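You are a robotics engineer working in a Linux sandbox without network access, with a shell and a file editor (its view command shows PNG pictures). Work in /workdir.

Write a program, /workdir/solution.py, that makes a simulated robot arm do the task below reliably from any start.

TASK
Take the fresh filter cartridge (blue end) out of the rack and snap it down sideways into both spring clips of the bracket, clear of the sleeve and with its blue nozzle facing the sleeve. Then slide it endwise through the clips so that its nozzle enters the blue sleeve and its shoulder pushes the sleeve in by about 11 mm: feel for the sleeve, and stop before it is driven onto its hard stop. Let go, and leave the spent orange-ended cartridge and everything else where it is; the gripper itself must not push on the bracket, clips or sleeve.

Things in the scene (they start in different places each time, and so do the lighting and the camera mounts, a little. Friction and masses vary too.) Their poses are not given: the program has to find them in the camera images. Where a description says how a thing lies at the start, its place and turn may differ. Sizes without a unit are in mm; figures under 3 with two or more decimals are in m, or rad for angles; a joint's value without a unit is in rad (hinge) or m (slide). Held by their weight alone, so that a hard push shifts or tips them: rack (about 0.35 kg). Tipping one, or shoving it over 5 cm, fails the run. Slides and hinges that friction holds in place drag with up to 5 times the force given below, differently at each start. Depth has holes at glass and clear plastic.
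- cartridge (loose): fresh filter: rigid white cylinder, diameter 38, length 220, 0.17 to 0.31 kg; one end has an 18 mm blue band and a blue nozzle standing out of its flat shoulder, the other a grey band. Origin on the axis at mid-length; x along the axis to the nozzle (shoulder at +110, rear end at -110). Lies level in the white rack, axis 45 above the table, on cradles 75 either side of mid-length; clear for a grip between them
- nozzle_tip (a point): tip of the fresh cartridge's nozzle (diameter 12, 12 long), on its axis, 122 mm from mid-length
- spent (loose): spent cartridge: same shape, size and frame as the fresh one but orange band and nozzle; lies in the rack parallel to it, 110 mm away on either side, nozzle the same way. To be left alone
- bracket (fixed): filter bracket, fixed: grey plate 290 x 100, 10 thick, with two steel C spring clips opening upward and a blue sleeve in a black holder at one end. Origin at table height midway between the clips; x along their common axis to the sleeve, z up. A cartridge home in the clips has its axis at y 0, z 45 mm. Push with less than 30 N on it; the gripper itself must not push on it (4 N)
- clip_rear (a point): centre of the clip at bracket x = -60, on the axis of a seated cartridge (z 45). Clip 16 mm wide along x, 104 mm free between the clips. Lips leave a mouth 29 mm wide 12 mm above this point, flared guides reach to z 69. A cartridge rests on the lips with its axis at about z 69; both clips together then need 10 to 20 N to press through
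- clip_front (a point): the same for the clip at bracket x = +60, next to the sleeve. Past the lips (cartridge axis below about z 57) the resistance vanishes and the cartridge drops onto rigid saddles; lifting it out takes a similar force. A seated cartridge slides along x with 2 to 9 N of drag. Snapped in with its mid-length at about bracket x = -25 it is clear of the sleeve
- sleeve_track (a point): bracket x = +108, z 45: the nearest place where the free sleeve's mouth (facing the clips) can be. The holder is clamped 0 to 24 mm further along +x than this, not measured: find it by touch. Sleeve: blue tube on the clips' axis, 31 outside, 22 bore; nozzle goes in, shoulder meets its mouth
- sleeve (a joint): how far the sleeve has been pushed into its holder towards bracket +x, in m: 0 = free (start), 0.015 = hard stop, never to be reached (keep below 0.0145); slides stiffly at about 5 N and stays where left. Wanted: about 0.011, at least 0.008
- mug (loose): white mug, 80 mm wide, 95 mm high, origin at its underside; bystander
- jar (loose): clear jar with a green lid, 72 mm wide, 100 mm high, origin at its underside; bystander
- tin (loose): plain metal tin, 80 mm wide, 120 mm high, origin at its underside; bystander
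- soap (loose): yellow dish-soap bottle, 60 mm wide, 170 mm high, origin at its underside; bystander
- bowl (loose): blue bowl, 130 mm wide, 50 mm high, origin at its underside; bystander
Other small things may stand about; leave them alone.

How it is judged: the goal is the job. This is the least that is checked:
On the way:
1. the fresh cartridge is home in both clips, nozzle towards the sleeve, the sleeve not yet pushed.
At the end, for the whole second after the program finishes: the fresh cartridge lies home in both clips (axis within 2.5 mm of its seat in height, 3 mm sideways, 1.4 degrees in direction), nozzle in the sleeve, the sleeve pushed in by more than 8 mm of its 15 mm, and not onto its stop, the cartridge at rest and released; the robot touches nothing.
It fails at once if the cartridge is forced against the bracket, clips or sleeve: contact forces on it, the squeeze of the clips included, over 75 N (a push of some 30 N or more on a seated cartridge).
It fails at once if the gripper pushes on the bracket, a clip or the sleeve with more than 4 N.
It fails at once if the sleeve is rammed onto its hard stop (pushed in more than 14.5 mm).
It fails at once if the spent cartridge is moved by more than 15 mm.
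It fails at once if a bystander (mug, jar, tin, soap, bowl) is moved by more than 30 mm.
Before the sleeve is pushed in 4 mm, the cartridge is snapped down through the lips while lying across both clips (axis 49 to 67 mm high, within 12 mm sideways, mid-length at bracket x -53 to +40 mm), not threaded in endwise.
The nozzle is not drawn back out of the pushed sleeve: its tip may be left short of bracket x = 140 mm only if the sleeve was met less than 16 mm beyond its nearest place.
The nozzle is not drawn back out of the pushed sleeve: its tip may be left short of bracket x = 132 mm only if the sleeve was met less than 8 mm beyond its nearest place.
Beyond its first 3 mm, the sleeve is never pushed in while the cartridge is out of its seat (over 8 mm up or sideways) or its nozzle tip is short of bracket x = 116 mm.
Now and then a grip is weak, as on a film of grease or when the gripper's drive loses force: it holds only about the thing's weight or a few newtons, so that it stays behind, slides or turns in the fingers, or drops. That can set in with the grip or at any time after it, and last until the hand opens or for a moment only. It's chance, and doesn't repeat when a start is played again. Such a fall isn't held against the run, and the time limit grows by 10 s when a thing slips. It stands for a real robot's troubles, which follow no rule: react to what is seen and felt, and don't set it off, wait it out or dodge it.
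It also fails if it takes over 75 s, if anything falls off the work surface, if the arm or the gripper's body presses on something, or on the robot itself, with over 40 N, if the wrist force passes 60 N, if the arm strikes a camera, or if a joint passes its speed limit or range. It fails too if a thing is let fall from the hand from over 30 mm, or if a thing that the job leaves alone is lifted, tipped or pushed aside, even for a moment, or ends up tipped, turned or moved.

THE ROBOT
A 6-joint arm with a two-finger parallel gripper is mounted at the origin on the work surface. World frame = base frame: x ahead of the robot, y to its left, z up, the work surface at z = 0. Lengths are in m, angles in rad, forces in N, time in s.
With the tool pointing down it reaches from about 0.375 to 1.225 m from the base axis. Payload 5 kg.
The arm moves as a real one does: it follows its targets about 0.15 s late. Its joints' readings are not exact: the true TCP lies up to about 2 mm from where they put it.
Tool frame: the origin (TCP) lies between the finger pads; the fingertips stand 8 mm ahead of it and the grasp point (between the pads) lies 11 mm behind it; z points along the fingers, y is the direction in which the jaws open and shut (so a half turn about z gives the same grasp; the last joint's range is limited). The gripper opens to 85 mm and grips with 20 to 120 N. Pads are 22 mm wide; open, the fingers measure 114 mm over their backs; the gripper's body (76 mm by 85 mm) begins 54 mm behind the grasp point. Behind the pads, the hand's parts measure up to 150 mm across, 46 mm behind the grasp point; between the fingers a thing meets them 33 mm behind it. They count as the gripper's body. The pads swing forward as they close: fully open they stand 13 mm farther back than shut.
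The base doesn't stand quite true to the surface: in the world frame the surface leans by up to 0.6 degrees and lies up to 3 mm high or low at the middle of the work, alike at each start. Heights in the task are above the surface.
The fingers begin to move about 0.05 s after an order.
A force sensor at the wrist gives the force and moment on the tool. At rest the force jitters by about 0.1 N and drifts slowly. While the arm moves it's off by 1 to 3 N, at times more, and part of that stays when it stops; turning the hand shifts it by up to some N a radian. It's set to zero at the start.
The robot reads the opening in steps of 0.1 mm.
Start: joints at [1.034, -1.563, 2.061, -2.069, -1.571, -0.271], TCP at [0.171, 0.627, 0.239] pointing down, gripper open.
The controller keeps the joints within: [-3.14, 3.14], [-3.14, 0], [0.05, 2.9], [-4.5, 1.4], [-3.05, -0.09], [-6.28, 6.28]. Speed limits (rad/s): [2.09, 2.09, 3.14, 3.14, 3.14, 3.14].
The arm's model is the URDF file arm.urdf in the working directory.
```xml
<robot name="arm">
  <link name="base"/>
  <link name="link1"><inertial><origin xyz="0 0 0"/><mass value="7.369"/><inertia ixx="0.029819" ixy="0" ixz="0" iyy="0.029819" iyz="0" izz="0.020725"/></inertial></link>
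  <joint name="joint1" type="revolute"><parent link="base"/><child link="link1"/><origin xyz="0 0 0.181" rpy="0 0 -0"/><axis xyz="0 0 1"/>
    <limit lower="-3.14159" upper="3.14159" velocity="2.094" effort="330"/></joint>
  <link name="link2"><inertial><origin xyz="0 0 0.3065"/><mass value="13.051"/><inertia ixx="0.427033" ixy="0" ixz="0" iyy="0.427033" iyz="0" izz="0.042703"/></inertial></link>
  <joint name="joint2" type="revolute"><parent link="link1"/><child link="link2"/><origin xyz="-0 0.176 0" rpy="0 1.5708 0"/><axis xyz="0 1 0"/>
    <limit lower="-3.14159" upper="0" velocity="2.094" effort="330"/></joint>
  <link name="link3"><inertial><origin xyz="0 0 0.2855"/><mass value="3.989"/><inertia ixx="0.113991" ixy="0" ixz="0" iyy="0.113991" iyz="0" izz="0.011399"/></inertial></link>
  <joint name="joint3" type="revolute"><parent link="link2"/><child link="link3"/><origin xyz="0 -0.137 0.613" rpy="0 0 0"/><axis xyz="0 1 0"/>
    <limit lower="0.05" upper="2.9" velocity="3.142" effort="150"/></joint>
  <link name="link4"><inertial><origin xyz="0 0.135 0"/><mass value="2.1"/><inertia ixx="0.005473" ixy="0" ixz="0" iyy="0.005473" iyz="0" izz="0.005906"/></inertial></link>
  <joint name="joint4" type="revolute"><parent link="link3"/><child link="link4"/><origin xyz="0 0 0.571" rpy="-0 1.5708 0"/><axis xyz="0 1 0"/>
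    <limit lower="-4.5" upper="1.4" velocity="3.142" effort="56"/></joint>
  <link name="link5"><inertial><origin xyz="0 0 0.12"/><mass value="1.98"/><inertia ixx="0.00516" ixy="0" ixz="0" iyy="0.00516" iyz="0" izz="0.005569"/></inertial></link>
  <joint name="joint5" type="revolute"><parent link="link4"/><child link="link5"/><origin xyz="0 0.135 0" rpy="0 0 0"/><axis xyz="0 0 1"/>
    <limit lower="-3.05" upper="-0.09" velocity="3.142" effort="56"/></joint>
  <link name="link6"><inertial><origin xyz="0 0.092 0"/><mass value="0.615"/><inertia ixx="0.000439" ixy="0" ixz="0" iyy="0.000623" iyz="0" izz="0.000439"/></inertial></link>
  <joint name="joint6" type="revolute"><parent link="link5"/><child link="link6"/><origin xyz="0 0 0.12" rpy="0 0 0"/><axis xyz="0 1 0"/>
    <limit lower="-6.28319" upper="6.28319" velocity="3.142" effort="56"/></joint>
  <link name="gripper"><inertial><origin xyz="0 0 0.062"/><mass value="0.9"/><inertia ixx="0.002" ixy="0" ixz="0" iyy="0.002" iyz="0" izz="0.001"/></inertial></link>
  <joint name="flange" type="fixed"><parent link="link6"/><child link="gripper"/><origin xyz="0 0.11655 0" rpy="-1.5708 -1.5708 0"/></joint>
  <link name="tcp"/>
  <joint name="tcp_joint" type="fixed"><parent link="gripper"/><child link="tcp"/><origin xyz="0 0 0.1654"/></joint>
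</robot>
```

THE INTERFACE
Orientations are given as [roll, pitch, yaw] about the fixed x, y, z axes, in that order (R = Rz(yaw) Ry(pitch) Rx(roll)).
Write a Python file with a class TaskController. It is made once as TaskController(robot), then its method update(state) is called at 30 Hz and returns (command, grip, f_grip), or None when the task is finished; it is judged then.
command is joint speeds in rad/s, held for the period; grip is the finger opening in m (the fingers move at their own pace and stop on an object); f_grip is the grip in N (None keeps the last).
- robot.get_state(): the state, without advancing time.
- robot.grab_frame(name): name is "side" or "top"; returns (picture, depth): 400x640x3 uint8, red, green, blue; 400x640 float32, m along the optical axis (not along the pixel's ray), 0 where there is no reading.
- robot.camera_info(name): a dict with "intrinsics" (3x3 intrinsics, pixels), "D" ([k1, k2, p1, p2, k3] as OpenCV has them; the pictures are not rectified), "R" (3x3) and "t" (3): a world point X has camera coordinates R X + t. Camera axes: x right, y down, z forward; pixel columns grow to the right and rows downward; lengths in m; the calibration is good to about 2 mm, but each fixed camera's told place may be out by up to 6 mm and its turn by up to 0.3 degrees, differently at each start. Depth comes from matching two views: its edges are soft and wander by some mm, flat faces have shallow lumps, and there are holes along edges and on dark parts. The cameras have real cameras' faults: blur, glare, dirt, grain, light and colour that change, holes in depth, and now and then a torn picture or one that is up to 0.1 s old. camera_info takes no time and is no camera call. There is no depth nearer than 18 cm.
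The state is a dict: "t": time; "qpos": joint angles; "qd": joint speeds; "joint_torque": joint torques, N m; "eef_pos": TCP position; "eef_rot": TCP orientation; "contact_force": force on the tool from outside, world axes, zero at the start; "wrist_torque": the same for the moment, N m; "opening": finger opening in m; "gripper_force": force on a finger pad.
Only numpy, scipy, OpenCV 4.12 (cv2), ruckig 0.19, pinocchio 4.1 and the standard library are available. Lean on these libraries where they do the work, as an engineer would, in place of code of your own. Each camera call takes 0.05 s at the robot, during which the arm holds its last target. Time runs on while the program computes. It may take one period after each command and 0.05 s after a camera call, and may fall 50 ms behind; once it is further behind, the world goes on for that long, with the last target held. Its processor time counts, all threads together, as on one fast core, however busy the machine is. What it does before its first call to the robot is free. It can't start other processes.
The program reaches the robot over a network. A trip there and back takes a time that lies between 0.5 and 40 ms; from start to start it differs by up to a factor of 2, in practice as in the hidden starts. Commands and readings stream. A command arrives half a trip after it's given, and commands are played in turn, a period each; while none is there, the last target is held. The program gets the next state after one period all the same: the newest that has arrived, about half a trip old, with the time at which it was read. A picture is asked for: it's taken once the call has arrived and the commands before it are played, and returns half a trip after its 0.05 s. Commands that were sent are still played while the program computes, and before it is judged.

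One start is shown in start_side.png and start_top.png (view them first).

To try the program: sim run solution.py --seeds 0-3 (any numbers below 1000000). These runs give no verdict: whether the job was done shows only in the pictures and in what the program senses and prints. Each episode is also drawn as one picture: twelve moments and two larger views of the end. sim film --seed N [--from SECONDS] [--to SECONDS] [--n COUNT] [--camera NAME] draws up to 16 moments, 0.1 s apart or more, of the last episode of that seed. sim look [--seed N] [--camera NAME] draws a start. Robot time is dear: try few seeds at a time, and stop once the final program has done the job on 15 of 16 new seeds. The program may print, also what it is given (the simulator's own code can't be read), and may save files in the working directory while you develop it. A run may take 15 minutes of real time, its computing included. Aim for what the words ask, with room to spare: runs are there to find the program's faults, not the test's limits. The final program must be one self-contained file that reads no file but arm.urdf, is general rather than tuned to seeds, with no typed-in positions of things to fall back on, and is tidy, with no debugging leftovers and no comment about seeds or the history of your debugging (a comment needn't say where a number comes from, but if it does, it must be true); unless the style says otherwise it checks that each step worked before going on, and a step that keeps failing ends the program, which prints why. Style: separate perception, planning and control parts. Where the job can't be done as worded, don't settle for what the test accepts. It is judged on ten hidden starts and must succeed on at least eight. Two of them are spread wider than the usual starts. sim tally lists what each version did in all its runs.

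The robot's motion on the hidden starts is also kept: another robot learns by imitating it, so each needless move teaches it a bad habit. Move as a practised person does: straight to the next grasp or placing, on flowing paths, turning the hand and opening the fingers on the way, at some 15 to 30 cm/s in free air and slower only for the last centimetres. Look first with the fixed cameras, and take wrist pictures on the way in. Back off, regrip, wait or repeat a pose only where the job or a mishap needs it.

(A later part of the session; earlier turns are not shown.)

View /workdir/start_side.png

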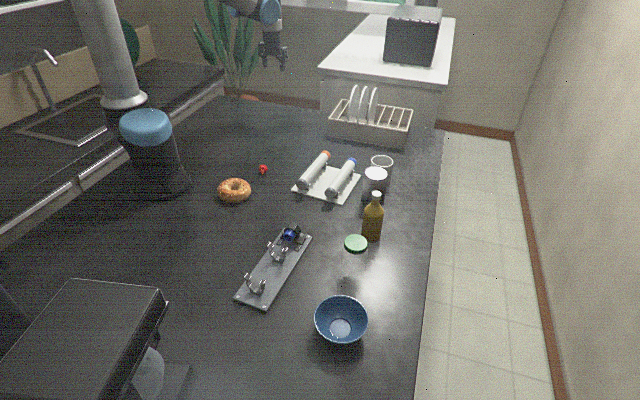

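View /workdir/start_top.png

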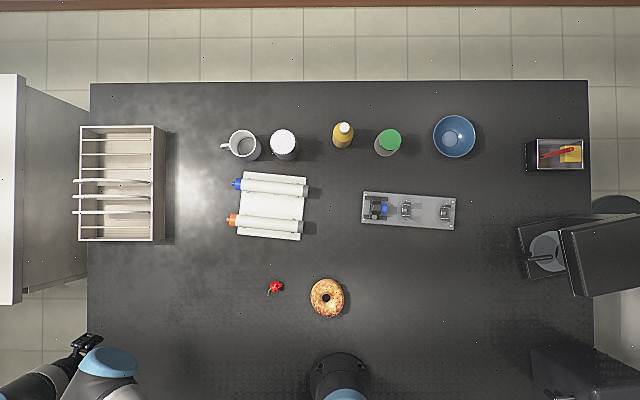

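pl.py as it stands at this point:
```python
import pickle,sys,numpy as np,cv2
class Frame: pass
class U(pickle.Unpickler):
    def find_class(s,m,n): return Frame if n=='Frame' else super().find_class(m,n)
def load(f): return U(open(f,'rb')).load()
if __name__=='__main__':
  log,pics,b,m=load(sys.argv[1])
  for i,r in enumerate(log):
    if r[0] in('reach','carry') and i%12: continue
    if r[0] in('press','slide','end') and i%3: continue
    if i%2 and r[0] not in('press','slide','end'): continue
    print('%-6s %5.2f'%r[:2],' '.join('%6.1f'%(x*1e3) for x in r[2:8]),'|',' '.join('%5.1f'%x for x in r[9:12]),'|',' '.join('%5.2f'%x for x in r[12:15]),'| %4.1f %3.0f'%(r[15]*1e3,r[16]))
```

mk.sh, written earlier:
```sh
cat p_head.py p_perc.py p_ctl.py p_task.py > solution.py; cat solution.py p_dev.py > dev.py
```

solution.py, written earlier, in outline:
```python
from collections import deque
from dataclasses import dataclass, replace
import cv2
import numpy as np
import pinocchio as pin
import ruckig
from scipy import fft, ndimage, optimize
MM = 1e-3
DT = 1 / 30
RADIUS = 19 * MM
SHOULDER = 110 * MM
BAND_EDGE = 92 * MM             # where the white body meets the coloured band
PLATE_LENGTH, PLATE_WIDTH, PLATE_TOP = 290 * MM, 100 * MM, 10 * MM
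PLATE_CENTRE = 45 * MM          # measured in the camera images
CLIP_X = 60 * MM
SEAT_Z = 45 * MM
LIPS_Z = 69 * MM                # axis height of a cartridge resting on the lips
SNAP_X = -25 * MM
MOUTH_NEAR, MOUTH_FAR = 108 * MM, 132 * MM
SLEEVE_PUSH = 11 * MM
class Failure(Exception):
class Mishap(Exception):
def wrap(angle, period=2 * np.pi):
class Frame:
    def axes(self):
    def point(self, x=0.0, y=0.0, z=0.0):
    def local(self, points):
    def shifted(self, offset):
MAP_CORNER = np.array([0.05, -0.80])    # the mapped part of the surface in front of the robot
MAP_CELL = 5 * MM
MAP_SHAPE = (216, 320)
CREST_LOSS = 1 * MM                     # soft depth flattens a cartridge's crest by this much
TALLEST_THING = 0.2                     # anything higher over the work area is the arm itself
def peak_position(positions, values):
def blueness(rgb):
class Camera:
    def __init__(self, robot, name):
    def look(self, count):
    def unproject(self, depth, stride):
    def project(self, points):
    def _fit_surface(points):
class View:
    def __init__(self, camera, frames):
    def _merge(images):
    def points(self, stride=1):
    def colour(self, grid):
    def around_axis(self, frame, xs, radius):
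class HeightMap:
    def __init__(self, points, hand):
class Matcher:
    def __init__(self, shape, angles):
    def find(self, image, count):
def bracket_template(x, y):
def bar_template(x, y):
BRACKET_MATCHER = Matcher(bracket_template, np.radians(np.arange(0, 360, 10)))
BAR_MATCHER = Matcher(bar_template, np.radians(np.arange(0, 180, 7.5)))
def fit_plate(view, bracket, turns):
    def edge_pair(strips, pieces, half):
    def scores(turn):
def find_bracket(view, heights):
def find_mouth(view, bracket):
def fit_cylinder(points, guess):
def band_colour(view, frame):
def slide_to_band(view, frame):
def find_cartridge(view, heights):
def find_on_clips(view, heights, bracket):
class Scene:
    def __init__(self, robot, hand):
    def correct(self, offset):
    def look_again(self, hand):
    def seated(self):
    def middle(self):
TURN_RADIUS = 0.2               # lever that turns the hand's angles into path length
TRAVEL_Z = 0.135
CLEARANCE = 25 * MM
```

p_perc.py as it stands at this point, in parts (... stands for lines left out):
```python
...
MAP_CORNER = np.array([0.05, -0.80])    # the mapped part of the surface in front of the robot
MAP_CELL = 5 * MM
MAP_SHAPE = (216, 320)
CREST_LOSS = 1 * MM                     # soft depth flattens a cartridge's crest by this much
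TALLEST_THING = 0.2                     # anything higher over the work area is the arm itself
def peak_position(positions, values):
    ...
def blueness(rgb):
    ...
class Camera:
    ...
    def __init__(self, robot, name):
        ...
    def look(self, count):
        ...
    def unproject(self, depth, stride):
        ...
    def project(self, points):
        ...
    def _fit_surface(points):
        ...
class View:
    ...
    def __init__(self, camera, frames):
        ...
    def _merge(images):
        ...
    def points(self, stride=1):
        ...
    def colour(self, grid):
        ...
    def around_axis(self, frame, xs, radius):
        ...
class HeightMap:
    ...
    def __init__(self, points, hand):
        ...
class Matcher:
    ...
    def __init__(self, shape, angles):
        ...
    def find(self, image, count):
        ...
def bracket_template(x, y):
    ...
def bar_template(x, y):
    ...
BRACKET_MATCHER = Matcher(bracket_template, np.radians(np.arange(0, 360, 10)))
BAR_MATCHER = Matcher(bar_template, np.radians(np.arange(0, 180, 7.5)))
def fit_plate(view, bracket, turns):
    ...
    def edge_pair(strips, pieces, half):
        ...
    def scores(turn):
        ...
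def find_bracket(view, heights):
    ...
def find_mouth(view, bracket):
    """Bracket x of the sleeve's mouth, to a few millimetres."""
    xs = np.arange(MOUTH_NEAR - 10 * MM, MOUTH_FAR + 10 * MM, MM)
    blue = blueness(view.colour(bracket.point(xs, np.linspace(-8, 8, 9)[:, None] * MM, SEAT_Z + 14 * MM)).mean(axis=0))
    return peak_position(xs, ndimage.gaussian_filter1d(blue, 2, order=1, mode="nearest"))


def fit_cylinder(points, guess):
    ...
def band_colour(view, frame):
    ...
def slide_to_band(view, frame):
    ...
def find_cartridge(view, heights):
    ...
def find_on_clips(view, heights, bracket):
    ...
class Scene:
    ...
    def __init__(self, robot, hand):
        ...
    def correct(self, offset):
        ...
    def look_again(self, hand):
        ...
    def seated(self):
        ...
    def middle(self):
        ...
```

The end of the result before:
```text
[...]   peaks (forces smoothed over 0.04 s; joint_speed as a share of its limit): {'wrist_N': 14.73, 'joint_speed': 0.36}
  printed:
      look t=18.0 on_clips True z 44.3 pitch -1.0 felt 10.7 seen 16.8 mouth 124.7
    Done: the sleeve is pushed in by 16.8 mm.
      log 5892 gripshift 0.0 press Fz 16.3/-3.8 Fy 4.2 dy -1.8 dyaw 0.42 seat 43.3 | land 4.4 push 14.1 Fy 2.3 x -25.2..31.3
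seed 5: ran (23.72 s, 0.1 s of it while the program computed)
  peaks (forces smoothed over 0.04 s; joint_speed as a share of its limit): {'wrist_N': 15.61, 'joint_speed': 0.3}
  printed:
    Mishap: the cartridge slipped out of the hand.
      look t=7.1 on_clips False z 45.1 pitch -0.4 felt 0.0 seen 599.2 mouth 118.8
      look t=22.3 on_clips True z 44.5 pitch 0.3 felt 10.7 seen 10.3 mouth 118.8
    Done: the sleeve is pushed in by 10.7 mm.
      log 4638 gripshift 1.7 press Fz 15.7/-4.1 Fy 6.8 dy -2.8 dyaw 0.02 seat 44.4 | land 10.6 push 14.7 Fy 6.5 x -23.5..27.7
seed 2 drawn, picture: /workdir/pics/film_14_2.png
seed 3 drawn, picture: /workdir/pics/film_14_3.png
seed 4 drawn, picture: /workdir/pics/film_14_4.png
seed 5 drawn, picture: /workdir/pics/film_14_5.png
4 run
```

```bash
cd /workdir; cat > t2.py <<'E'
import sys,glob
from pl import load
from solution import *
class Rb:
    def __init__(s,d): s.d=d;s.fr=list(d['fr'])
    def camera_info(s,n): return s.d['info'][n]
    def grab_frame(s,n): return s.fr.pop(0)[1]
rows=[]
for n in sys.argv[1:]:
    d=load(f'data/log_{n}.pkl')[1];r=Rb(d);sc=Scene(r,np.array([.17,.63,.25]));b=sc.bracket
    v0=View(sc.top,[f[1] for f in d['fr'][:3]]);v1=View(sc.top,[f[1] for f in d['fr'][-3:]])
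    c=find_on_clips(v1,HeightMap(v1.points(),np.array([0,0,1.])),b);m=b.local(c.origin)[0]
    x,y=np.meshgrid(np.arange(70,190,.2)*MM,np.arange(-30,30,.2)*MM)
    row=[]
    for v,z,ls in((v0,.060,[sc.mouth]),(v1,.063,[m+BAND_EDGE,sc.mouth])):
        p=v.colour(b.point(x,y,z)).astype(np.uint8).copy()
        for l in ls: cv2.line(p,(int((l*1e3-70)*5),0),(int((l*1e3-70)*5),300),(255,0,0))
        row.append(p)
    print(n,sc.mouth,m+SHOULDER-sc.mouth,b.local(sc.top.centre))
    rows.append(np.hstack(row))
cv2.imwrite('pics/a.png',np.vstack(rows)[...,::-1])
E
python3 t2.py 5357 5611 5892 4638; python3 pl.py data/log_5357.pkl | grep -E "^slide" | tail -22;python3 pl.py data/log_5892.pkl | grep -E "^slide" | tail -22
```

View /workdir/pics/a.png

```text
5357 0.11935199737548831 0.016549551881026872 [-0.12674937 -0.01006167  1.22545852]
5611 0.12336196085810663 0.010372892056129679 [0.37423248 0.01800544 1.22642687]
5892 0.12474080047011378 0.016823985769211278 [-0.09462672  0.06520495  1.22365954]
4638 0.11884567320346834 0.010307200978038167 [0.35649589 0.01155415 1.21123147]
slide  13.82   -1.7    7.6   42.4    2.6    7.4   42.6 |  -2.9   0.1   0.1 |  0.04  0.69 -0.04 | 36.1  81
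slide  13.92    0.7    7.6   42.4    5.0    7.5   42.6 |  -2.5   0.3   0.2 |  0.06  0.70 -0.04 | 36.1  81
slide  14.02    3.1    7.6   42.4    7.3    7.5   42.6 |  -3.2   0.5   0.0 |  0.05  0.70 -0.05 | 36.1  81
slide  14.12    5.5    7.7   42.4    9.1    7.5   42.6 |  -2.5   0.3  -0.1 |  0.06  0.68 -0.05 | 36.1  81
slide  14.22    7.6    7.7   42.4   10.4    7.5   42.6 |  -2.6   0.6  -0.1 |  0.06  0.67 -0.05 | 36.1  81
slide  14.32    9.2    7.7   42.4   11.6    7.5   42.6 |  -2.2   0.4   0.1 |  0.04  0.68 -0.05 | 36.1  81
slide  14.42   10.5    7.7   42.4   12.8    7.5   42.6 |  -2.5   0.1  -0.1 |  0.04  0.68 -0.05 | 36.1  81
slide  14.52   11.7    7.7   42.4   14.0    7.5   42.6 |  -2.7   0.4  -0.3 |  0.02  0.68 -0.05 | 36.1  81
slide  14.62   12.9    7.7   42.4   15.2    7.5   42.6 |  -2.4   0.5   0.2 |  0.03  0.68 -0.04 | 36.1  81
slide  14.72   14.1    7.7   42.4   16.4    7.5   42.6 |  -2.5  -0.0  -0.2 |  0.02  0.68 -0.03 | 36.1  81
slide  14.82   15.3    7.7   42.4   17.6    7.5   42.6 |  -2.8   0.5  -0.2 |  0.02  0.67 -0.04 | 36.1  81
slide  14.92   16.5    7.7   42.4   18.8    7.5   42.6 |  -2.7   0.7  -0.0 |  0.04  0.73 -0.05 | 36.1  81
slide  15.02   17.2    7.7   42.3   20.0    7.6   42.7 | -16.8   2.9   7.9 |  0.64  4.42 -0.02 | 36.1  82
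slide  15.12   18.3    7.7   42.4   21.2    7.6   42.7 | -15.8   1.5   5.1 |  0.20  4.22 -0.04 | 36.1  81
slide  15.22   19.5    7.7   42.4   22.4    7.6   42.8 | -15.2  -0.6   1.9 | -0.24  4.02 -0.04 | 36.1  81
slide  15.32   20.7    7.7   42.4   23.6    7.6   42.8 | -14.8  -1.3   0.6 | -0.46  3.93 -0.03 | 36.1  81
slide  15.42   21.9    7.8   42.4   24.8    7.5   42.8 | -14.8  -1.7   0.2 | -0.48  3.91 -0.03 | 36.1  81
slide  15.52   23.1    7.7   42.4   26.0    7.5   42.8 | -15.0  -1.2   0.7 | -0.42  3.93 -0.02 | 36.1  81
slide  15.62   24.3    7.8   42.4   27.2    7.5   42.8 | -14.9  -0.9   0.9 | -0.34  3.95 -0.02 | 36.1  81
slide  15.72   25.5    7.8   42.4   28.1    7.5   42.8 | -15.0  -1.1   0.8 | -0.29  3.95 -0.02 | 36.1  81
slide  15.82   26.5    7.7   42.4   28.4    7.5   42.8 | -14.6  -0.6   0.8 | -0.26  3.93 -0.03 | 36.1  81
slide  15.92   27.2    7.7   42.4   28.5    7.5   42.8 | -14.5  -0.3   0.8 | -0.26  3.91 -0.04 | 36.1  81
slide  14.12    2.1   -1.8   43.1    6.4   -2.0   43.3 |  -3.0   0.6  -0.1 |  0.10  0.84  0.18 | 36.2  80
slide  14.22    4.5   -1.8   43.1    8.8   -2.0   43.3 |  -3.4   0.5   0.3 |  0.17  0.87  0.16 | 36.2  80
slide  14.32    6.9   -1.8   43.2   11.0   -1.9   43.3 |  -3.8   1.1   0.3 |  0.23  0.90  0.15 | 36.2  81
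slide  14.43    9.3   -1.8   43.1   12.6   -1.9   43.3 |  -3.8   0.8   0.9 |  0.24  0.88  0.13 | 36.2  81
slide  14.53   11.2   -1.7   43.1   13.8   -1.9   43.3 |  -3.4   0.7   0.6 |  0.21  0.86  0.12 | 36.2  81
slide  14.62   12.7   -1.7   43.2   15.0   -1.9   43.3 |  -3.3   0.7   0.4 |  0.16  0.85  0.11 | 36.2  81
slide  14.72   14.0   -1.7   43.2   16.2   -1.9   43.3 |  -3.3   0.6  -0.2 |  0.13  0.84  0.11 | 36.2  81
slide  14.82   15.2   -1.7   43.2   17.4   -1.9   43.3 |  -3.6   0.3  -0.0 |  0.13  0.84  0.10 | 36.2  81
slide  14.93   16.4   -1.7   43.1   18.6   -1.9   43.3 |  -3.3   0.5  -0.1 |  0.14  0.84  0.09 | 36.2  81
slide  15.03   17.6   -1.7   43.1   19.8   -1.9   43.3 |  -3.7   0.4   0.1 |  0.17  0.86  0.09 | 36.2  81
slide  15.12   18.8   -1.7   43.1   21.0   -1.9   43.3 |  -3.4   0.7   0.1 |  0.17  0.86  0.08 | 36.2  81
slide  15.22   20.0   -1.7   43.1   22.2   -1.8   43.3 |  -3.5   0.8   0.1 |  0.18  0.86  0.08 | 36.2  81
slide  15.32   20.8   -1.7   43.1   23.4   -1.8   43.4 | -14.1   2.3   4.4 |  0.63  3.65  0.17 | 36.2  81
slide  15.43   21.9   -1.7   43.1   24.6   -1.8   43.4 | -13.4   2.0   3.7 |  0.50  3.56  0.16 | 36.2  81
slide  15.53   23.1   -1.6   43.2   25.8   -1.8   43.4 | -13.3   0.8   2.0 |  0.22  3.42  0.12 | 36.2  81
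slide  15.62   24.3   -1.6   43.2   27.0   -1.8   43.4 | -12.8   0.4   0.5 |  0.03  3.33  0.11 | 36.2  81
slide  15.72   25.5   -1.6   43.2   28.2   -1.8   43.5 | -12.9  -0.2   0.4 | -0.05  3.29  0.10 | 36.2  81
slide  15.82   26.7   -1.6   43.2   29.4   -1.8   43.5 | -12.7   0.1   0.1 | -0.03  3.30  0.09 | 36.2  81
slide  15.93   27.9   -1.6   43.2   30.6   -1.8   43.5 | -12.9  -0.2   0.3 | -0.01  3.31  0.08 | 36.2  81
slide  16.02   29.1   -1.6   43.2   31.7   -1.8   43.5 | -13.1   0.3   0.2 |  0.02  3.32  0.07 | 36.2  81
slide  16.12   30.2   -1.6   43.2   32.1   -1.8   43.5 | -12.6   0.3  -0.0 |  0.04  3.31  0.07 | 36.2  81
slide  16.23   31.0   -1.6   43.2   32.3   -1.8   43.5 | -12.5   0.5   0.4 |  0.04  3.28  0.06 | 36.2  81
```

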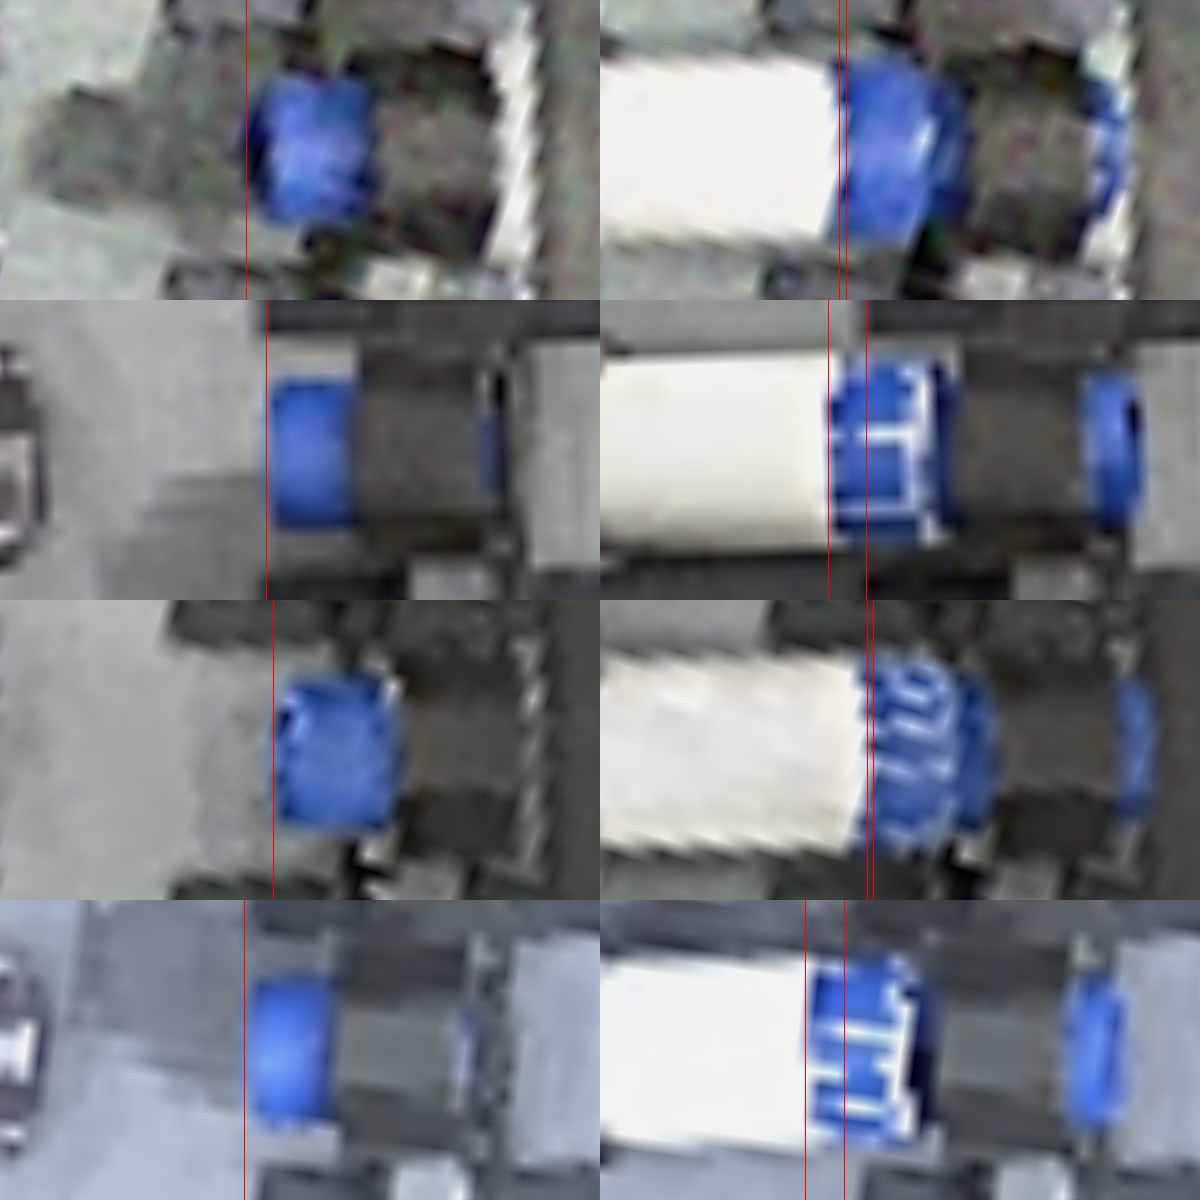

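```bash
cd /workdir; python3 - <<'E'
s=open('p_perc.py').read()
s=s.replace('''    blue = blueness(view.colour(bracket.point(xs, np.linspace(-8, 8, 9)[:, None] * MM, SEAT_Z + 14 * MM)).mean(axis=0))
''','''    looks_into_bore = bracket.local(view.camera.centre)[0] < xs.mean()
    rim = SEAT_Z + (-14 if looks_into_bore else 14) * MM        # the part of the rim that makes the outline
    blue = blueness(view.colour(bracket.point(xs, np.linspace(-8, 8, 9)[:, None] * MM, rim)).mean(axis=0))
''')
open('p_perc.py','w').write(s)
E
sh mk.sh; python3 t2.py 5357 5611 5892 4638; python3 pl.py data/log_4638.pkl | head -70; sim film --seed 5 --from 3.5 --to 11 --n 16
```

```text
5357 0.1253360249102116 0.01056552434630359 [-0.12674937 -0.01006167  1.22545852]
5611 0.12336196085810663 0.010372892056129679 [0.37423248 0.01800544 1.22642687]
5892 0.13006284094601872 0.011501945293306337 [-0.09462672  0.06520495  1.22365954]
4638 0.11884567320346834 0.010307200978038167 [0.35649589 0.01155415 1.21123147]
reach   0.00  863.1  432.6  252.9  863.1  432.6  252.9 |   0.0   0.0   0.0 | -0.00  0.01 -0.00 | 85.4   0
reach   0.72  855.4  419.8  249.3  837.3  390.7  240.9 |   0.3   1.0   0.3 |  0.14 -0.09 -0.00 | 60.0   0
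reach   1.12  804.2  336.0  225.3  776.7  292.2  212.6 |  -0.1   0.6   1.3 |  0.01 -0.01 -0.00 | 60.0   0
reach   1.52  743.2  236.9  196.9  715.5  193.0  184.2 |  -0.4  -0.1  -0.4 | -0.00 -0.01  0.00 | 60.0   0
reach   1.93  682.1  137.7  168.4  654.4   93.7  155.7 |   0.4   0.1   0.0 | -0.00 -0.01  0.00 | 60.0   0
reach   2.33  625.2   45.6  141.7  611.7   24.3  129.2 |  -1.3  -0.4  -0.3 | -0.14  0.07  0.00 | 60.0   0
reach   2.73  610.1   21.6   96.1  610.0   21.5   67.8 |   0.4  -0.1   0.3 | -0.01  0.02  0.01 | 60.0   0
grip    3.12  609.9   21.7   45.7  610.0   21.5   42.9 |  -0.4  -0.1  -0.5 | -0.00 -0.00  0.01 | 60.0   0
grip    3.19  609.9   21.7   43.9  610.0   21.5   42.9 |  -0.1  -0.0   0.3 | -0.00  0.01  0.00 | 60.0   0
grip    3.26  609.9   21.6   43.2  610.0   21.5   42.9 |   0.2   0.3   0.2 |  0.00  0.00 -0.00 | 60.0   0
grip    3.33  609.9   21.6   43.0  610.0   21.5   42.9 |   0.1  -0.1   0.0 | -0.00 -0.00 -0.00 | 59.5   0
grip    3.39  610.0   21.5   42.9  610.0   21.5   42.9 |  -0.2   0.0  -0.1 |  0.01  0.01  0.00 | 57.2   0
grip    3.46  610.0   21.5   42.9  610.0   21.5   42.9 |  -0.0   0.0  -0.1 | -0.00 -0.00 -0.00 | 54.9   0
grip    3.52  610.0   21.5   42.9  610.0   21.5   42.9 |   0.2  -0.1  -0.1 | -0.00 -0.01 -0.00 | 52.6   0
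grip    3.59  610.0   21.5   42.9  610.0   21.5   42.9 |   0.2   0.2  -0.3 | -0.01 -0.01 -0.00 | 50.2   0
grip    3.66  610.0   21.5   42.9  610.0   21.5   42.9 |  -0.1   0.2  -0.2 | -0.01 -0.01 -0.00 | 47.9   0
grip    3.73  610.0   21.5   42.9  610.0   21.5   42.9 |   0.1  -0.3   0.2 | -0.00 -0.00 -0.00 | 45.6   0
grip    3.79  610.0   21.5   42.9  610.0   21.5   42.9 |  -0.0  -0.2  -0.1 |  0.00  0.00 -0.00 | 43.2   0
grip    3.86  610.0   21.5   42.9  610.0   21.5   42.9 |  -0.2  -0.0  -0.0 |  0.01 -0.00  0.00 | 40.9   0
grip    3.92  610.0   21.6   42.9  610.0   21.5   42.9 |   0.7   6.4   1.9 |  1.69 -0.15 -0.02 | 38.6   3
carry   4.33  609.8   21.7   53.6  610.0   21.5   82.8 |   0.2  -0.6   1.0 | -0.13 -0.02 -0.03 | 37.7   7
let_go  4.59  610.1   21.3  100.8  609.9   21.5  117.0 |  -0.0  -0.6   3.4 | -0.01  0.01  0.00 | 13.0   0
let_go  4.66  610.2   21.0  110.1  609.9   21.5  117.0 |   0.4  -0.7   3.9 | -0.03 -0.03  0.00 |  4.0   0
let_go  4.72  610.2   21.1  114.5  609.9   21.5  117.0 |   0.1  -0.2   3.1 | -0.02 -0.01  0.01 | 13.1   0
let_go  4.79  610.1   21.3  116.2  609.9   21.5  117.0 |  -0.1  -0.1   2.3 | -0.01 -0.01  0.00 | 23.1   0
let_go  4.86  610.0   21.4  116.7  609.9   21.5  117.0 |   0.4  -0.2   2.5 | -0.02 -0.02 -0.01 | 33.1   0
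let_go  4.92  610.0   21.5  116.9  609.9   21.5  117.0 |   0.2  -0.0   2.2 | -0.02 -0.01 -0.01 | 43.0   0
let_go  4.99  609.9   21.5  117.0  609.9   21.5  117.2 |   0.1  -0.0   2.0 | -0.01 -0.01 -0.00 | 52.9   0
let_go  5.06  609.9   21.5  117.0  609.9   21.5  119.0 |   0.3  -0.1   2.3 | -0.02 -0.02 -0.01 | 59.8   0
let_go  5.12  609.9   21.6  117.2  609.8   21.7  122.9 |   0.2  -0.3   1.9 | -0.01 -0.02 -0.00 | 60.0   0
let_go  5.19  609.9   21.6  118.4  608.7   23.0  128.0 |   0.3  -0.3   1.7 | -0.02 -0.02 -0.00 | 60.0   0
let_go  5.26  609.7   21.9  121.1  605.8   26.6  133.1 |   0.3  -0.8   1.7 | -0.05 -0.04 -0.01 | 60.0   0
let_go  5.33  608.9   22.7  125.2  600.7   32.8  136.9 |   0.9  -1.2   1.9 | -0.11 -0.08  0.00 | 60.0   0
let_go  5.39  606.9   25.1  129.8  593.4   41.8  139.4 |   1.4  -1.2   1.6 | -0.13 -0.11 -0.00 | 60.0   0
let_go  5.46  603.0   29.8  134.0  584.2   53.2  141.8 |   1.6  -1.2   1.8 | -0.15 -0.11  0.01 | 60.0   0
let_go  5.53  597.1   37.0  137.4  573.8   65.8  144.5 |   1.1  -1.4   2.2 | -0.14 -0.12 -0.00 | 60.0   0
let_go  5.59  589.3   46.6  140.3  563.3   78.7  147.3 |   1.3  -1.6   1.9 | -0.11 -0.09  0.01 | 60.0   0
let_go  5.66  580.0   58.0  143.0  553.6   90.6  149.9 |   0.1  -0.0   1.8 | -0.06 -0.05 -0.01 | 60.0   0
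let_go  5.72  570.0   70.2  145.8  545.6  100.5  152.0 |   1.5  -0.4   2.6 | -0.01 -0.01 -0.01 | 60.0   0
let_go  5.79  560.3   82.2  148.4  539.7  107.7  153.5 |  -0.3  -0.1   3.0 |  0.05  0.04  0.00 | 60.0   0
let_go  5.86  551.6   92.9  150.7  536.1  112.1  154.5 |  -0.7   0.5   3.5 |  0.08  0.05 -0.01 | 60.0   0
let_go  5.92  544.7  101.5  152.4  534.5  114.1  154.9 |  -0.8   0.9   2.6 |  0.10  0.08 -0.01 | 60.0   0
let_go  5.99  539.7  107.7  153.7  534.1  114.6  155.0 |  -0.6   0.7   2.9 |  0.10  0.08 -0.01 | 60.0   0
let_go  6.06  536.7  111.4  154.5  534.1  114.6  155.0 |  -0.4   0.2   2.4 |  0.05  0.06  0.01 | 60.0   0
let_go  6.12  535.2  113.3  154.8  534.1  114.6  155.0 |   0.0   0.1   2.3 |  0.02  0.02 -0.00 | 60.0   0
let_go  6.36  534.2  114.5  155.0  534.1  114.6  155.0 |   0.3   0.0   2.4 | -0.02 -0.02 -0.00 | 60.0   0
let_go  6.42  534.1  114.6  155.0  534.1  114.6  155.0 |   0.2  -0.3   2.2 | -0.02 -0.02 -0.00 | 60.0   0
let_go  6.49  534.1  114.6  155.0  534.1  114.6  155.0 |   0.2  -0.2   2.3 | -0.02 -0.02 -0.01 | 60.0   0
let_go  6.56  534.1  114.6  155.0  534.1  114.6  155.0 |  -0.2  -0.1   2.4 | -0.02 -0.02 -0.01 | 60.0   0
let_go  6.62  534.1  114.6  155.0  534.1  114.6  155.0 |   0.2  -0.3   2.4 | -0.02 -0.02 -0.00 | 60.0   0
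let_go  6.86  534.1  114.6  155.0  534.1  114.6  155.0 |   0.2  -0.1   2.4 | -0.02 -0.02  0.00 | 60.0   0
let_go  6.92  534.1  114.6  155.0  534.1  114.6  155.0 |   0.3  -0.3   2.2 | -0.02 -0.02 -0.00 | 60.0   0
let_go  6.99  534.1  114.6  155.0  534.1  114.6  155.0 |   0.3  -0.3   2.2 | -0.02 -0.02 -0.00 | 60.0   0
let_go  7.06  534.1  114.6  155.0  534.1  114.6  155.0 |   0.2  -0.2   2.2 | -0.02 -0.02 -0.01 | 60.0   0
reach   7.62  540.9  106.1  153.2  559.5   82.6  148.2 |  -1.3   1.1  -0.1 |  0.14  0.11  0.01 | 60.0   0
reach   8.03  591.5   42.0  139.8  607.2   22.5  128.9 |   1.3  -0.9   0.4 | -0.07 -0.07 -0.01 | 60.0   0
reach   8.43  609.2   19.9   96.2  609.3   20.0   67.8 |  -0.1  -0.4  -0.9 |  0.02  0.00  0.00 | 60.0   0
grip    8.82  609.2   20.2   45.8  609.3   20.0   43.1 |   0.0   0.2  -0.4 |  0.03  0.01 -0.01 | 60.0   0
grip    8.89  609.2   20.1   44.1  609.3   20.0   43.1 |  -0.1   0.1   0.4 | -0.01  0.00 -0.00 | 60.0   0
grip    8.96  609.2   20.1   43.4  609.3   20.0   43.1 |   0.0   0.1   0.3 | -0.01  0.00  0.01 | 60.0   0
grip    9.03  609.2   20.0   43.2  609.3   20.0   43.1 |   0.1   0.0   0.1 |  0.00  0.00 -0.00 | 59.5   0
grip    9.09  609.3   20.0   43.1  609.3   20.0   43.1 |   0.1   0.1  -0.1 | -0.00 -0.01 -0.01 | 57.2   0
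grip    9.16  609.3   20.0   43.1  609.3   20.0   43.1 |   0.1   0.2   0.0 | -0.00 -0.00 -0.00 | 54.9   0
grip    9.22  609.3   20.0   43.1  609.3   20.0   43.1 |   0.2  -0.1  -0.2 | -0.00 -0.00  0.00 | 52.6   0
grip    9.29  609.3   20.0   43.1  609.3   20.0   43.1 |  -0.2  -0.2  -0.1 | -0.01 -0.00  0.00 | 50.2   0
grip    9.36  609.3   20.0   43.1  609.3   20.0   43.1 |   0.1  -0.2  -0.0 | -0.00 -0.00  0.00 | 47.9   0
grip    9.43  609.3   20.0   43.1  609.3   20.0   43.1 |  -0.0  -0.1   0.2 | -0.00  0.01 -0.00 | 45.6   0
grip    9.49  609.3   20.0   43.1  609.3   20.0   43.1 |  -0.0  -0.1   0.3 |  0.00 -0.00  0.00 | 43.2   0
grip    9.56  609.3   20.0   43.1  609.3   20.0   43.1 |   0.6   5.8   1.9 |  1.52 -0.15 -0.00 | 40.9   3
grip    9.62  609.3   20.1   43.0  609.3   20.0   43.1 |   0.6   5.9   2.2 |  1.68 -0.12 -0.01 | 38.6   3
picture: /workdir/pics/part_0_5.png
```

View /workdir/pics/part_0_5.png

```bash
cd /workdir; python3 - <<'E'
from pl import *
for n,sl in(('4638',(3.8,4.6)),('4638',(9.5,10.4)),('5357',None),('5611',None)):
  log=load(f'data/log_{n}.pkl')[0]
  if sl is None:
    t=[r[1] for r in log if r[0]=='grip'][-1]; sl=(t-.7,t+.3)
  print(n)
  for r in log:
    if sl[0]<r[1]<sl[1]: print('%-6s %5.2f'%r[:2],' '.join('%6.1f'%(x*1e3) for x in r[2:8]),'|',' '.join('%5.1f'%x for x in r[9:12]),'|',' '.join('%5.2f'%x for x in r[12:15]),'| %4.1f %3.0f'%(r[15]*1e3,r[16]))
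E
```

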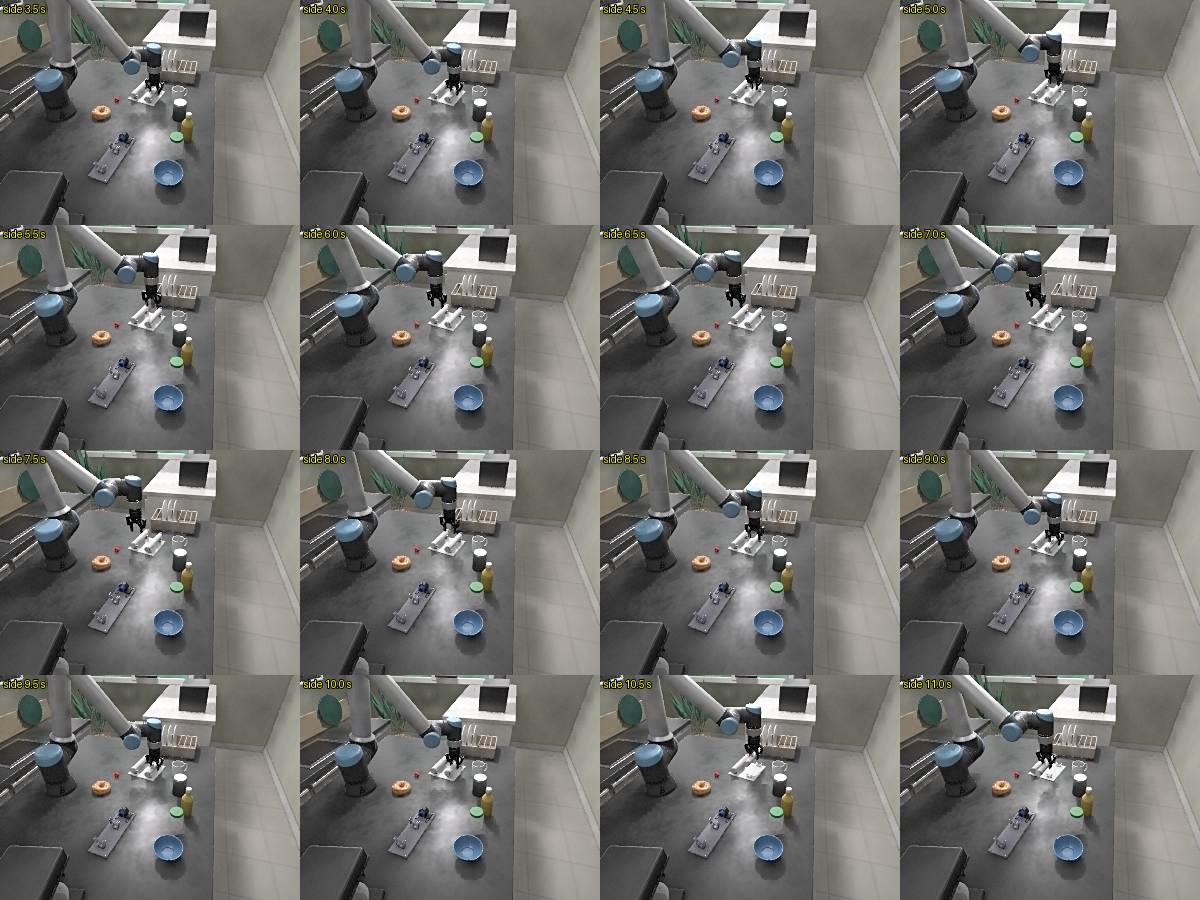

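```text
4638
grip    3.83  610.0   21.5   42.9  610.0   21.5   42.9 |   0.1   0.1  -0.1 | -0.00 -0.00 -0.00 | 42.1   0
grip    3.86  610.0   21.5   42.9  610.0   21.5   42.9 |  -0.2  -0.0  -0.0 |  0.01 -0.00  0.00 | 40.9   0
grip    3.89  610.0   21.5   42.9  610.0   21.5   42.9 |   0.1   0.1  -0.1 |  0.03  0.00 -0.00 | 39.7   0
grip    3.92  610.0   21.6   42.9  610.0   21.5   42.9 |   0.7   6.4   1.9 |  1.69 -0.15 -0.02 | 38.6   3
carry   3.96  610.0   21.5   43.0  610.0   21.5   42.9 |  -0.6   1.5  10.4 |  0.40  0.22 -0.02 | 36.3  79
carry   3.99  610.1   21.4   43.1  610.0   21.5   43.1 |  -0.4   2.5   8.1 |  0.63  0.18 -0.02 | 36.3  79
carry   4.03  610.1   21.4   43.1  610.0   21.5   43.7 |  -0.5   2.1   7.8 |  0.54  0.13 -0.01 | 36.3  79
carry   4.06  610.1   21.4   43.1  610.0   21.5   44.9 |  -0.2   1.7   7.2 |  0.46  0.07 -0.01 | 36.3  79
carry   4.09  610.1   21.4   43.1  610.0   21.5   46.7 |   0.2   0.6   4.3 |  0.16 -0.11 -0.01 | 36.3  79
carry   4.12  610.0   21.5   43.3  610.0   21.5   49.5 |   0.4  -0.9   0.2 | -0.24 -0.03  0.01 | 36.3  80
carry   4.16  610.0   21.6   43.5  610.0   21.5   53.1 |  -0.1   0.1  -1.2 |  0.01 -0.01  0.01 | 36.3  80
carry   4.19  609.9   21.7   44.2  610.0   21.5   57.7 |   0.1   0.2  -0.9 |  0.02 -0.01 -0.00 | 36.3  80
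carry   4.22  609.8   21.8   45.5  610.0   21.5   63.1 |  -0.0  -0.1  -0.7 |  0.01 -0.01 -0.00 | 37.3  25
carry   4.26  609.8   21.9   47.4  610.0   21.5   69.2 |   0.9  -0.3   0.4 | -0.01 -0.02 -0.01 | 37.6  11
carry   4.29  609.8   21.8   50.1  610.0   21.5   75.8 |   0.0  -1.0   0.7 | -0.30  0.00 -0.02 | 37.7   8
carry   4.33  609.8   21.7   53.6  610.0   21.5   82.8 |   0.2  -0.6   1.0 | -0.13 -0.02 -0.03 | 37.7   7
carry   4.36  609.8   21.7   57.9  610.0   21.5   89.9 |   0.4  -0.9   1.1 | -0.07 -0.02 -0.03 | 37.7   7
carry   4.39  609.9   21.7   62.8  610.0   21.5   97.1 |   0.2  -0.3   1.3 |  0.03 -0.01 -0.02 | 37.7   6
carry   4.42  609.9   21.7   68.4  610.0   21.5  104.0 |   0.3  -0.4   2.1 |  0.14 -0.02 -0.00 | 37.7   1
carry   4.46  609.9   21.6   74.6  609.9   21.5  110.5 |   1.4   1.2   3.3 |  0.36 -0.04 -0.02 | 34.3   2
carry   4.49  610.0   21.6   81.1  609.9   21.5  114.8 |   0.5   0.5   2.3 | -0.02 -0.01 -0.00 | 29.0   0
carry   4.53  610.0   21.5   87.8  609.9   21.5  117.0 |  -0.1   0.6   2.6 | -0.02 -0.01  0.01 | 23.7   0
carry   4.56  610.0   21.4   94.5  609.9   21.5  117.0 |   0.4   0.1   2.7 | -0.01 -0.01 -0.00 | 18.3   0
let_go  4.59  610.1   21.3  100.8  609.9   21.5  117.0 |  -0.0  -0.6   3.4 | -0.01  0.01  0.00 | 13.0   0
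4638
grip    9.53  609.3   20.0   43.1  609.3   20.0   43.1 |  -0.1   0.0   0.2 |  0.00  0.00 -0.00 | 42.1   0
grip    9.56  609.3   20.0   43.1  609.3   20.0   43.1 |   0.6   5.8   1.9 |  1.52 -0.15 -0.00 | 40.9   3
grip    9.59  609.3   20.1   43.0  609.3   20.0   43.1 |   0.0   4.8   2.6 |  1.41 -0.06 -0.00 | 39.8   3
grip    9.62  609.3   20.1   43.0  609.3   20.0   43.1 |   0.6   5.9   2.2 |  1.68 -0.12 -0.01 | 38.6   3
carry   9.66  609.3   20.0   43.1  609.3   20.0   43.1 |  -0.9   1.2  10.4 |  0.39  0.24  0.01 | 36.3  79
carry   9.69  609.4   19.9   43.3  609.3   20.0   43.3 |  -0.7   2.2   7.5 |  0.61  0.19  0.01 | 36.3  79
carry   9.72  609.3   19.9   43.2  609.3   20.0   43.9 |  -0.4   1.8   7.3 |  0.53  0.13  0.02 | 36.3  79
carry   9.76  609.4   19.9   43.3  609.3   20.0   45.0 |  -0.2   1.7   6.8 |  0.46  0.08  0.02 | 36.3  79
carry   9.79  609.4   19.9   43.3  609.3   20.0   46.9 |   0.4   0.3   4.2 |  0.15 -0.10  0.02 | 36.3  79
carry   9.82  609.3   19.9   43.4  609.3   20.0   49.7 |   0.1  -0.7   0.2 | -0.22 -0.04  0.01 | 36.3  80
carry   9.86  609.2   20.1   43.7  609.3   20.0   53.3 |   0.1  -0.2  -0.7 |  0.01 -0.02 -0.00 | 36.3  80
carry   9.89  609.2   20.2   44.4  609.3   20.0   57.9 |   0.1   0.3  -0.9 |  0.01 -0.01 -0.01 | 36.3  80
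carry   9.93  609.1   20.3   45.7  609.3   20.0   63.3 |   0.4  -0.1  -1.3 | -0.01 -0.01  0.00 | 36.3  80
carry   9.96  609.1   20.3   47.6  609.3   20.0   69.4 |   0.2   0.2  -1.7 | -0.01 -0.01 -0.01 | 36.3  80
carry   9.99  609.1   20.4   50.2  609.3   20.0   76.0 |  -0.2  -0.2  -1.6 | -0.01 -0.02 -0.00 | 36.3  80
carry  10.03  609.1   20.4   53.7  609.3   20.0   83.0 |  -0.0   0.6  -1.3 | -0.01 -0.01 -0.00 | 36.3  80
carry  10.06  609.1   20.4   57.9  609.3   20.0   90.1 |  -0.6  -0.3  -1.4 | -0.01 -0.02 -0.00 | 36.3  80
carry  10.09  609.1   20.3   62.9  609.3   20.0   97.2 |   0.2   0.1  -1.0 | -0.02 -0.02 -0.00 | 36.3  80
carry  10.12  609.1   20.3   68.5  609.3   20.0  104.1 |   0.3  -0.1  -0.9 | -0.01 -0.02  0.00 | 36.3  80
carry  10.16  609.1   20.2   74.6  609.3   20.0  110.6 |  -0.0   0.2  -0.6 | -0.02 -0.03 -0.00 | 36.3  80
carry  10.19  609.2   20.1   81.1  609.0   20.0  116.5 |   0.3  -0.3  -0.8 | -0.01 -0.01 -0.00 | 36.3  80
carry  10.22  609.2   20.0   87.8  608.5   19.9  121.7 |  -0.1  -0.3  -1.1 | -0.03 -0.03 -0.00 | 36.3  80
carry  10.26  609.2   20.0   94.5  607.3   19.9  125.9 |  -0.9  -0.2  -0.7 | -0.01 -0.02 -0.00 | 36.3  80
carry  10.29  609.2   19.8  101.1  605.4   19.8  129.3 |  -0.2   0.7  -0.7 | -0.03 -0.04 -0.00 | 36.3  80
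carry  10.32  609.0   19.8  107.3  602.7   19.8  131.8 |   0.8   0.0   0.9 | -0.01 -0.09 -0.00 | 36.3  80
carry  10.36  608.7   19.8  113.1  599.0   19.6  133.4 |   0.7   0.3   0.6 | -0.01 -0.12  0.01 | 36.3  80
carry  10.39  607.8   19.7  118.2  594.5   19.5  134.4 |   0.6   0.1   0.8 | -0.01 -0.14 -0.00 | 36.3  80
5357
grip    4.88 -400.9  -90.4   42.4 -400.9  -90.4   42.4 |  -0.0   0.0   0.1 | -0.01  0.00 -0.00 | 53.4   0
grip    4.92 -400.9  -90.4   42.4 -400.9  -90.4   42.4 |   0.0  -0.0   0.1 |  0.01 -0.00  0.00 | 52.2   0
grip    4.95 -400.9  -90.4   42.4 -400.9  -90.4   42.4 |   0.1   0.2  -0.0 | -0.01  0.00 -0.00 | 51.1   0
grip    4.98 -400.9  -90.4   42.4 -400.9  -90.4   42.4 |  -0.1   0.1  -0.3 |  0.01 -0.01 -0.00 | 49.9   0
grip    5.02 -400.9  -90.4   42.4 -400.9  -90.4   42.4 |   0.2   0.2  -0.1 |  0.00  0.00 -0.00 | 48.7   0
grip    5.05 -400.9  -90.4   42.4 -400.9  -90.4   42.4 |  -0.0   0.3   0.4 |  0.04 -0.02  0.01 | 47.6   0
grip    5.08 -400.9  -90.3   42.3 -400.9  -90.4   42.4 |   0.1   1.5   0.2 |  0.36 -0.04  0.01 | 46.4   1
grip    5.12 -400.9  -90.3   42.3 -400.9  -90.2   42.4 |  -0.1   3.3   1.5 |  0.89 -0.08  0.01 | 45.3   2
grip    5.15 -400.8  -90.3   42.3 -400.8  -89.6   42.4 |  -0.2   0.2   0.0 |  0.01 -0.00 -0.00 | 45.9   0
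grip    5.18 -400.9  -90.4   42.3 -400.7  -88.8   42.4 |  -0.1  -0.1  -0.1 | -0.01 -0.00 -0.00 | 46.4   0
grip    5.22 -400.9  -90.3   42.4 -400.6  -87.9   42.4 |  -0.2   0.2  -0.1 | -0.02  0.01  0.00 | 46.4   0
grip    5.25 -400.9  -90.1   42.4 -400.5  -87.0   42.4 |   0.1  -0.2   0.1 | -0.03  0.00  0.01 | 46.4   0
grip    5.28 -400.8  -89.7   42.4 -400.5  -86.5   42.4 |  -0.2  -0.2   0.3 | -0.03  0.00 -0.00 | 46.4   0
grip    5.32 -400.8  -89.2   42.4 -400.5  -86.3   42.4 |   0.2  -0.3  -0.4 | -0.02 -0.00 -0.00 | 46.4   0
grip    5.35 -400.7  -88.5   42.4 -400.5  -86.2   42.4 |   0.1   0.2   0.0 |  0.01 -0.00 -0.00 | 46.4   0
grip    5.38 -400.6  -87.9   42.4 -400.5  -86.2   42.4 |  -0.0   0.4  -0.4 |  0.03 -0.00 -0.00 | 46.4   0
grip    5.42 -400.6  -87.4   42.4 -400.5  -86.2   42.4 |   0.1   0.8   0.0 |  0.04 -0.01 -0.00 | 46.4   0
grip    5.45 -400.5  -86.9   42.4 -400.5  -86.2   42.4 |  -0.1   0.1  -0.1 |  0.03 -0.00 -0.00 | 45.0   0
grip    5.48 -400.5  -86.7   42.3 -400.5  -86.2   42.4 |   0.3   0.4  -0.2 |  0.02 -0.00 -0.00 | 40.5   0
grip    5.52 -400.5  -86.6   42.4 -400.5  -86.2   42.4 |   0.1  -1.8   1.0 | -0.54 -0.04  0.01 | 38.3   1
grip    5.55 -400.5  -86.5   42.4 -400.5  -86.2   42.4 |   1.8   2.3  12.1 |  0.64 -0.55  0.18 | 37.0  38
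carry   5.58 -400.6  -86.7   42.7 -400.5  -86.2   42.4 |   2.3   2.4  11.8 |  0.55 -0.62  0.15 | 36.1  79
carry   5.62 -400.6  -86.7   42.7 -400.5  -86.2   42.6 |   1.3   0.8   9.8 |  0.16 -0.40  0.16 | 36.1  79
carry   5.65 -400.6  -86.6   42.7 -400.5  -86.2   43.2 |   1.4   0.2   8.5 |  0.03 -0.36  0.16 | 36.1  79
carry   5.68 -400.6  -86.6   42.7 -400.5  -86.2   44.3 |   0.9  -0.5   7.6 | -0.15 -0.30  0.16 | 36.1  79
carry   5.72 -400.6  -86.6   42.8 -400.5  -86.2   46.2 |   0.3  -1.7   4.4 | -0.49 -0.13  0.15 | 36.1  79
carry   5.75 -400.5  -86.5   42.9 -400.5  -86.2   49.0 |  -0.5  -1.2   0.6 | -0.30  0.03  0.02 | 36.1  80
carry   5.78 -400.5  -86.3   43.3 -400.5  -86.2   52.6 |   0.1   0.3  -0.2 |  0.02  0.00 -0.00 | 36.1  80
carry   5.82 -400.4  -86.1   44.1 -400.5  -86.2   57.2 |   0.0   0.1  -1.1 |  0.02 -0.01 -0.00 | 36.1  80
5611
grip    4.03  487.7  -67.2   43.1  487.7  -67.2   43.1 |  -0.2   0.1   0.1 | -0.01 -0.00  0.01 | 52.2   0
grip    4.06  487.7  -67.2   43.1  487.7  -67.2   43.1 |  -0.1   0.0  -0.0 | -0.01  0.01 -0.00 | 51.1   0
grip    4.09  487.7  -67.2   43.1  487.7  -67.2   43.1 |   0.2  -0.0   0.2 |  0.00  0.01 -0.00 | 49.9   0
grip    4.12  487.7  -67.2   43.1  487.7  -67.2   43.1 |  -0.0   0.2   0.1 | -0.00 -0.00 -0.00 | 48.7   0
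grip    4.16  487.7  -67.2   43.1  487.7  -67.2   43.1 |  -0.3   0.1   0.0 |  0.01 -0.00  0.00 | 47.6   0
grip    4.19  487.7  -67.2   43.1  487.7  -67.2   43.1 |   0.3   0.7   0.6 |  0.23 -0.03 -0.01 | 46.4   0
grip    4.22  487.7  -67.1   43.1  487.7  -67.2   43.1 |   0.8   1.6   0.8 |  0.41 -0.14 -0.02 | 45.3   1
grip    4.26  487.8  -67.1   43.0  487.8  -67.0   43.1 |   0.6   2.9   1.8 |  0.79 -0.17 -0.04 | 44.1   1
grip    4.29  487.8  -67.1   43.0  487.9  -66.4   43.1 |  -0.1  -0.3   0.1 |  0.01  0.01  0.00 | 44.8   0
grip    4.33  487.8  -67.1   43.1  488.0  -65.7   43.1 |  -0.3   0.1   0.1 | -0.01 -0.00 -0.00 | 45.2   0
grip    4.36  487.8  -67.1   43.1  488.2  -64.8   43.1 |  -0.4  -0.2   0.1 | -0.02  0.00  0.00 | 45.3   0
grip    4.39  487.8  -66.9   43.1  488.3  -64.1   43.1 |  -0.3  -0.1   0.2 | -0.03  0.01  0.00 | 45.3   0
grip    4.42  487.9  -66.5   43.1  488.4  -63.7   43.1 |   0.0  -0.1   0.1 | -0.03 -0.00  0.00 | 45.3   0
grip    4.46  488.0  -66.1   43.1  488.4  -63.6   43.1 |  -0.1   0.3   0.2 | -0.00  0.00  0.00 | 45.3   0
grip    4.49  488.1  -65.5   43.1  488.4  -63.6   43.1 |   0.0  -0.0   0.3 |  0.00 -0.00 -0.00 | 45.3   0
grip    4.53  488.2  -64.9   43.1  488.4  -63.6   43.1 |  -0.2   0.2   0.4 |  0.02  0.00 -0.00 | 45.3   0
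grip    4.56  488.3  -64.5   43.1  488.4  -63.6   43.1 |   0.0   0.2  -0.2 |  0.03  0.00 -0.00 | 45.3   0
grip    4.59  488.3  -64.2   43.1  488.4  -63.6   43.1 |  -0.2  -0.1   0.2 |  0.02 -0.00  0.00 | 43.9   0
grip    4.62  488.3  -64.0   43.1  488.4  -63.6   43.1 |  -0.0   0.1  -0.0 |  0.01  0.00 -0.00 | 39.5   0
grip    4.66  488.3  -63.9   43.2  488.4  -63.6   43.1 |  -0.2  -0.4   0.9 | -0.04  0.02 -0.01 | 38.2   1
grip    4.69  488.4  -63.9   43.2  488.4  -63.6   43.1 |  -0.2   2.0  11.5 |  0.65  0.10 -0.24 | 37.0  39
carry   4.72  488.4  -64.0   43.4  488.4  -63.6   43.1 |   0.5   1.7   9.6 |  0.51 -0.10 -0.15 | 36.2  79
carry   4.76  488.4  -64.0   43.4  488.4  -63.6   43.3 |   0.4   0.5   8.2 |  0.14 -0.01 -0.15 | 36.2  79
carry   4.79  488.4  -64.0   43.4  488.4  -63.6   43.9 |   0.3   0.2   7.8 |  0.05 -0.01 -0.15 | 36.2  79
carry   4.83  488.4  -64.0   43.5  488.4  -63.6   45.1 |   0.2  -0.3   6.9 | -0.10 -0.02 -0.16 | 36.2  79
carry   4.86  488.4  -64.0   43.5  488.4  -63.6   47.0 |   0.2  -1.9   3.8 | -0.50 -0.04 -0.13 | 36.2  79
carry   4.89  488.4  -63.9   43.7  488.4  -63.6   49.7 |   0.1  -1.7   0.1 | -0.36  0.03 -0.03 | 36.2  80
carry   4.92  488.4  -63.7   44.0  488.4  -63.6   53.4 |   0.1  -0.3  -1.3 | -0.02  0.01 -0.00 | 36.2  80
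carry   4.96  488.4  -63.4   44.8  488.4  -63.6   57.9 |  -0.1   0.2  -1.4 |  0.03  0.01  0.00 | 36.2  80
```

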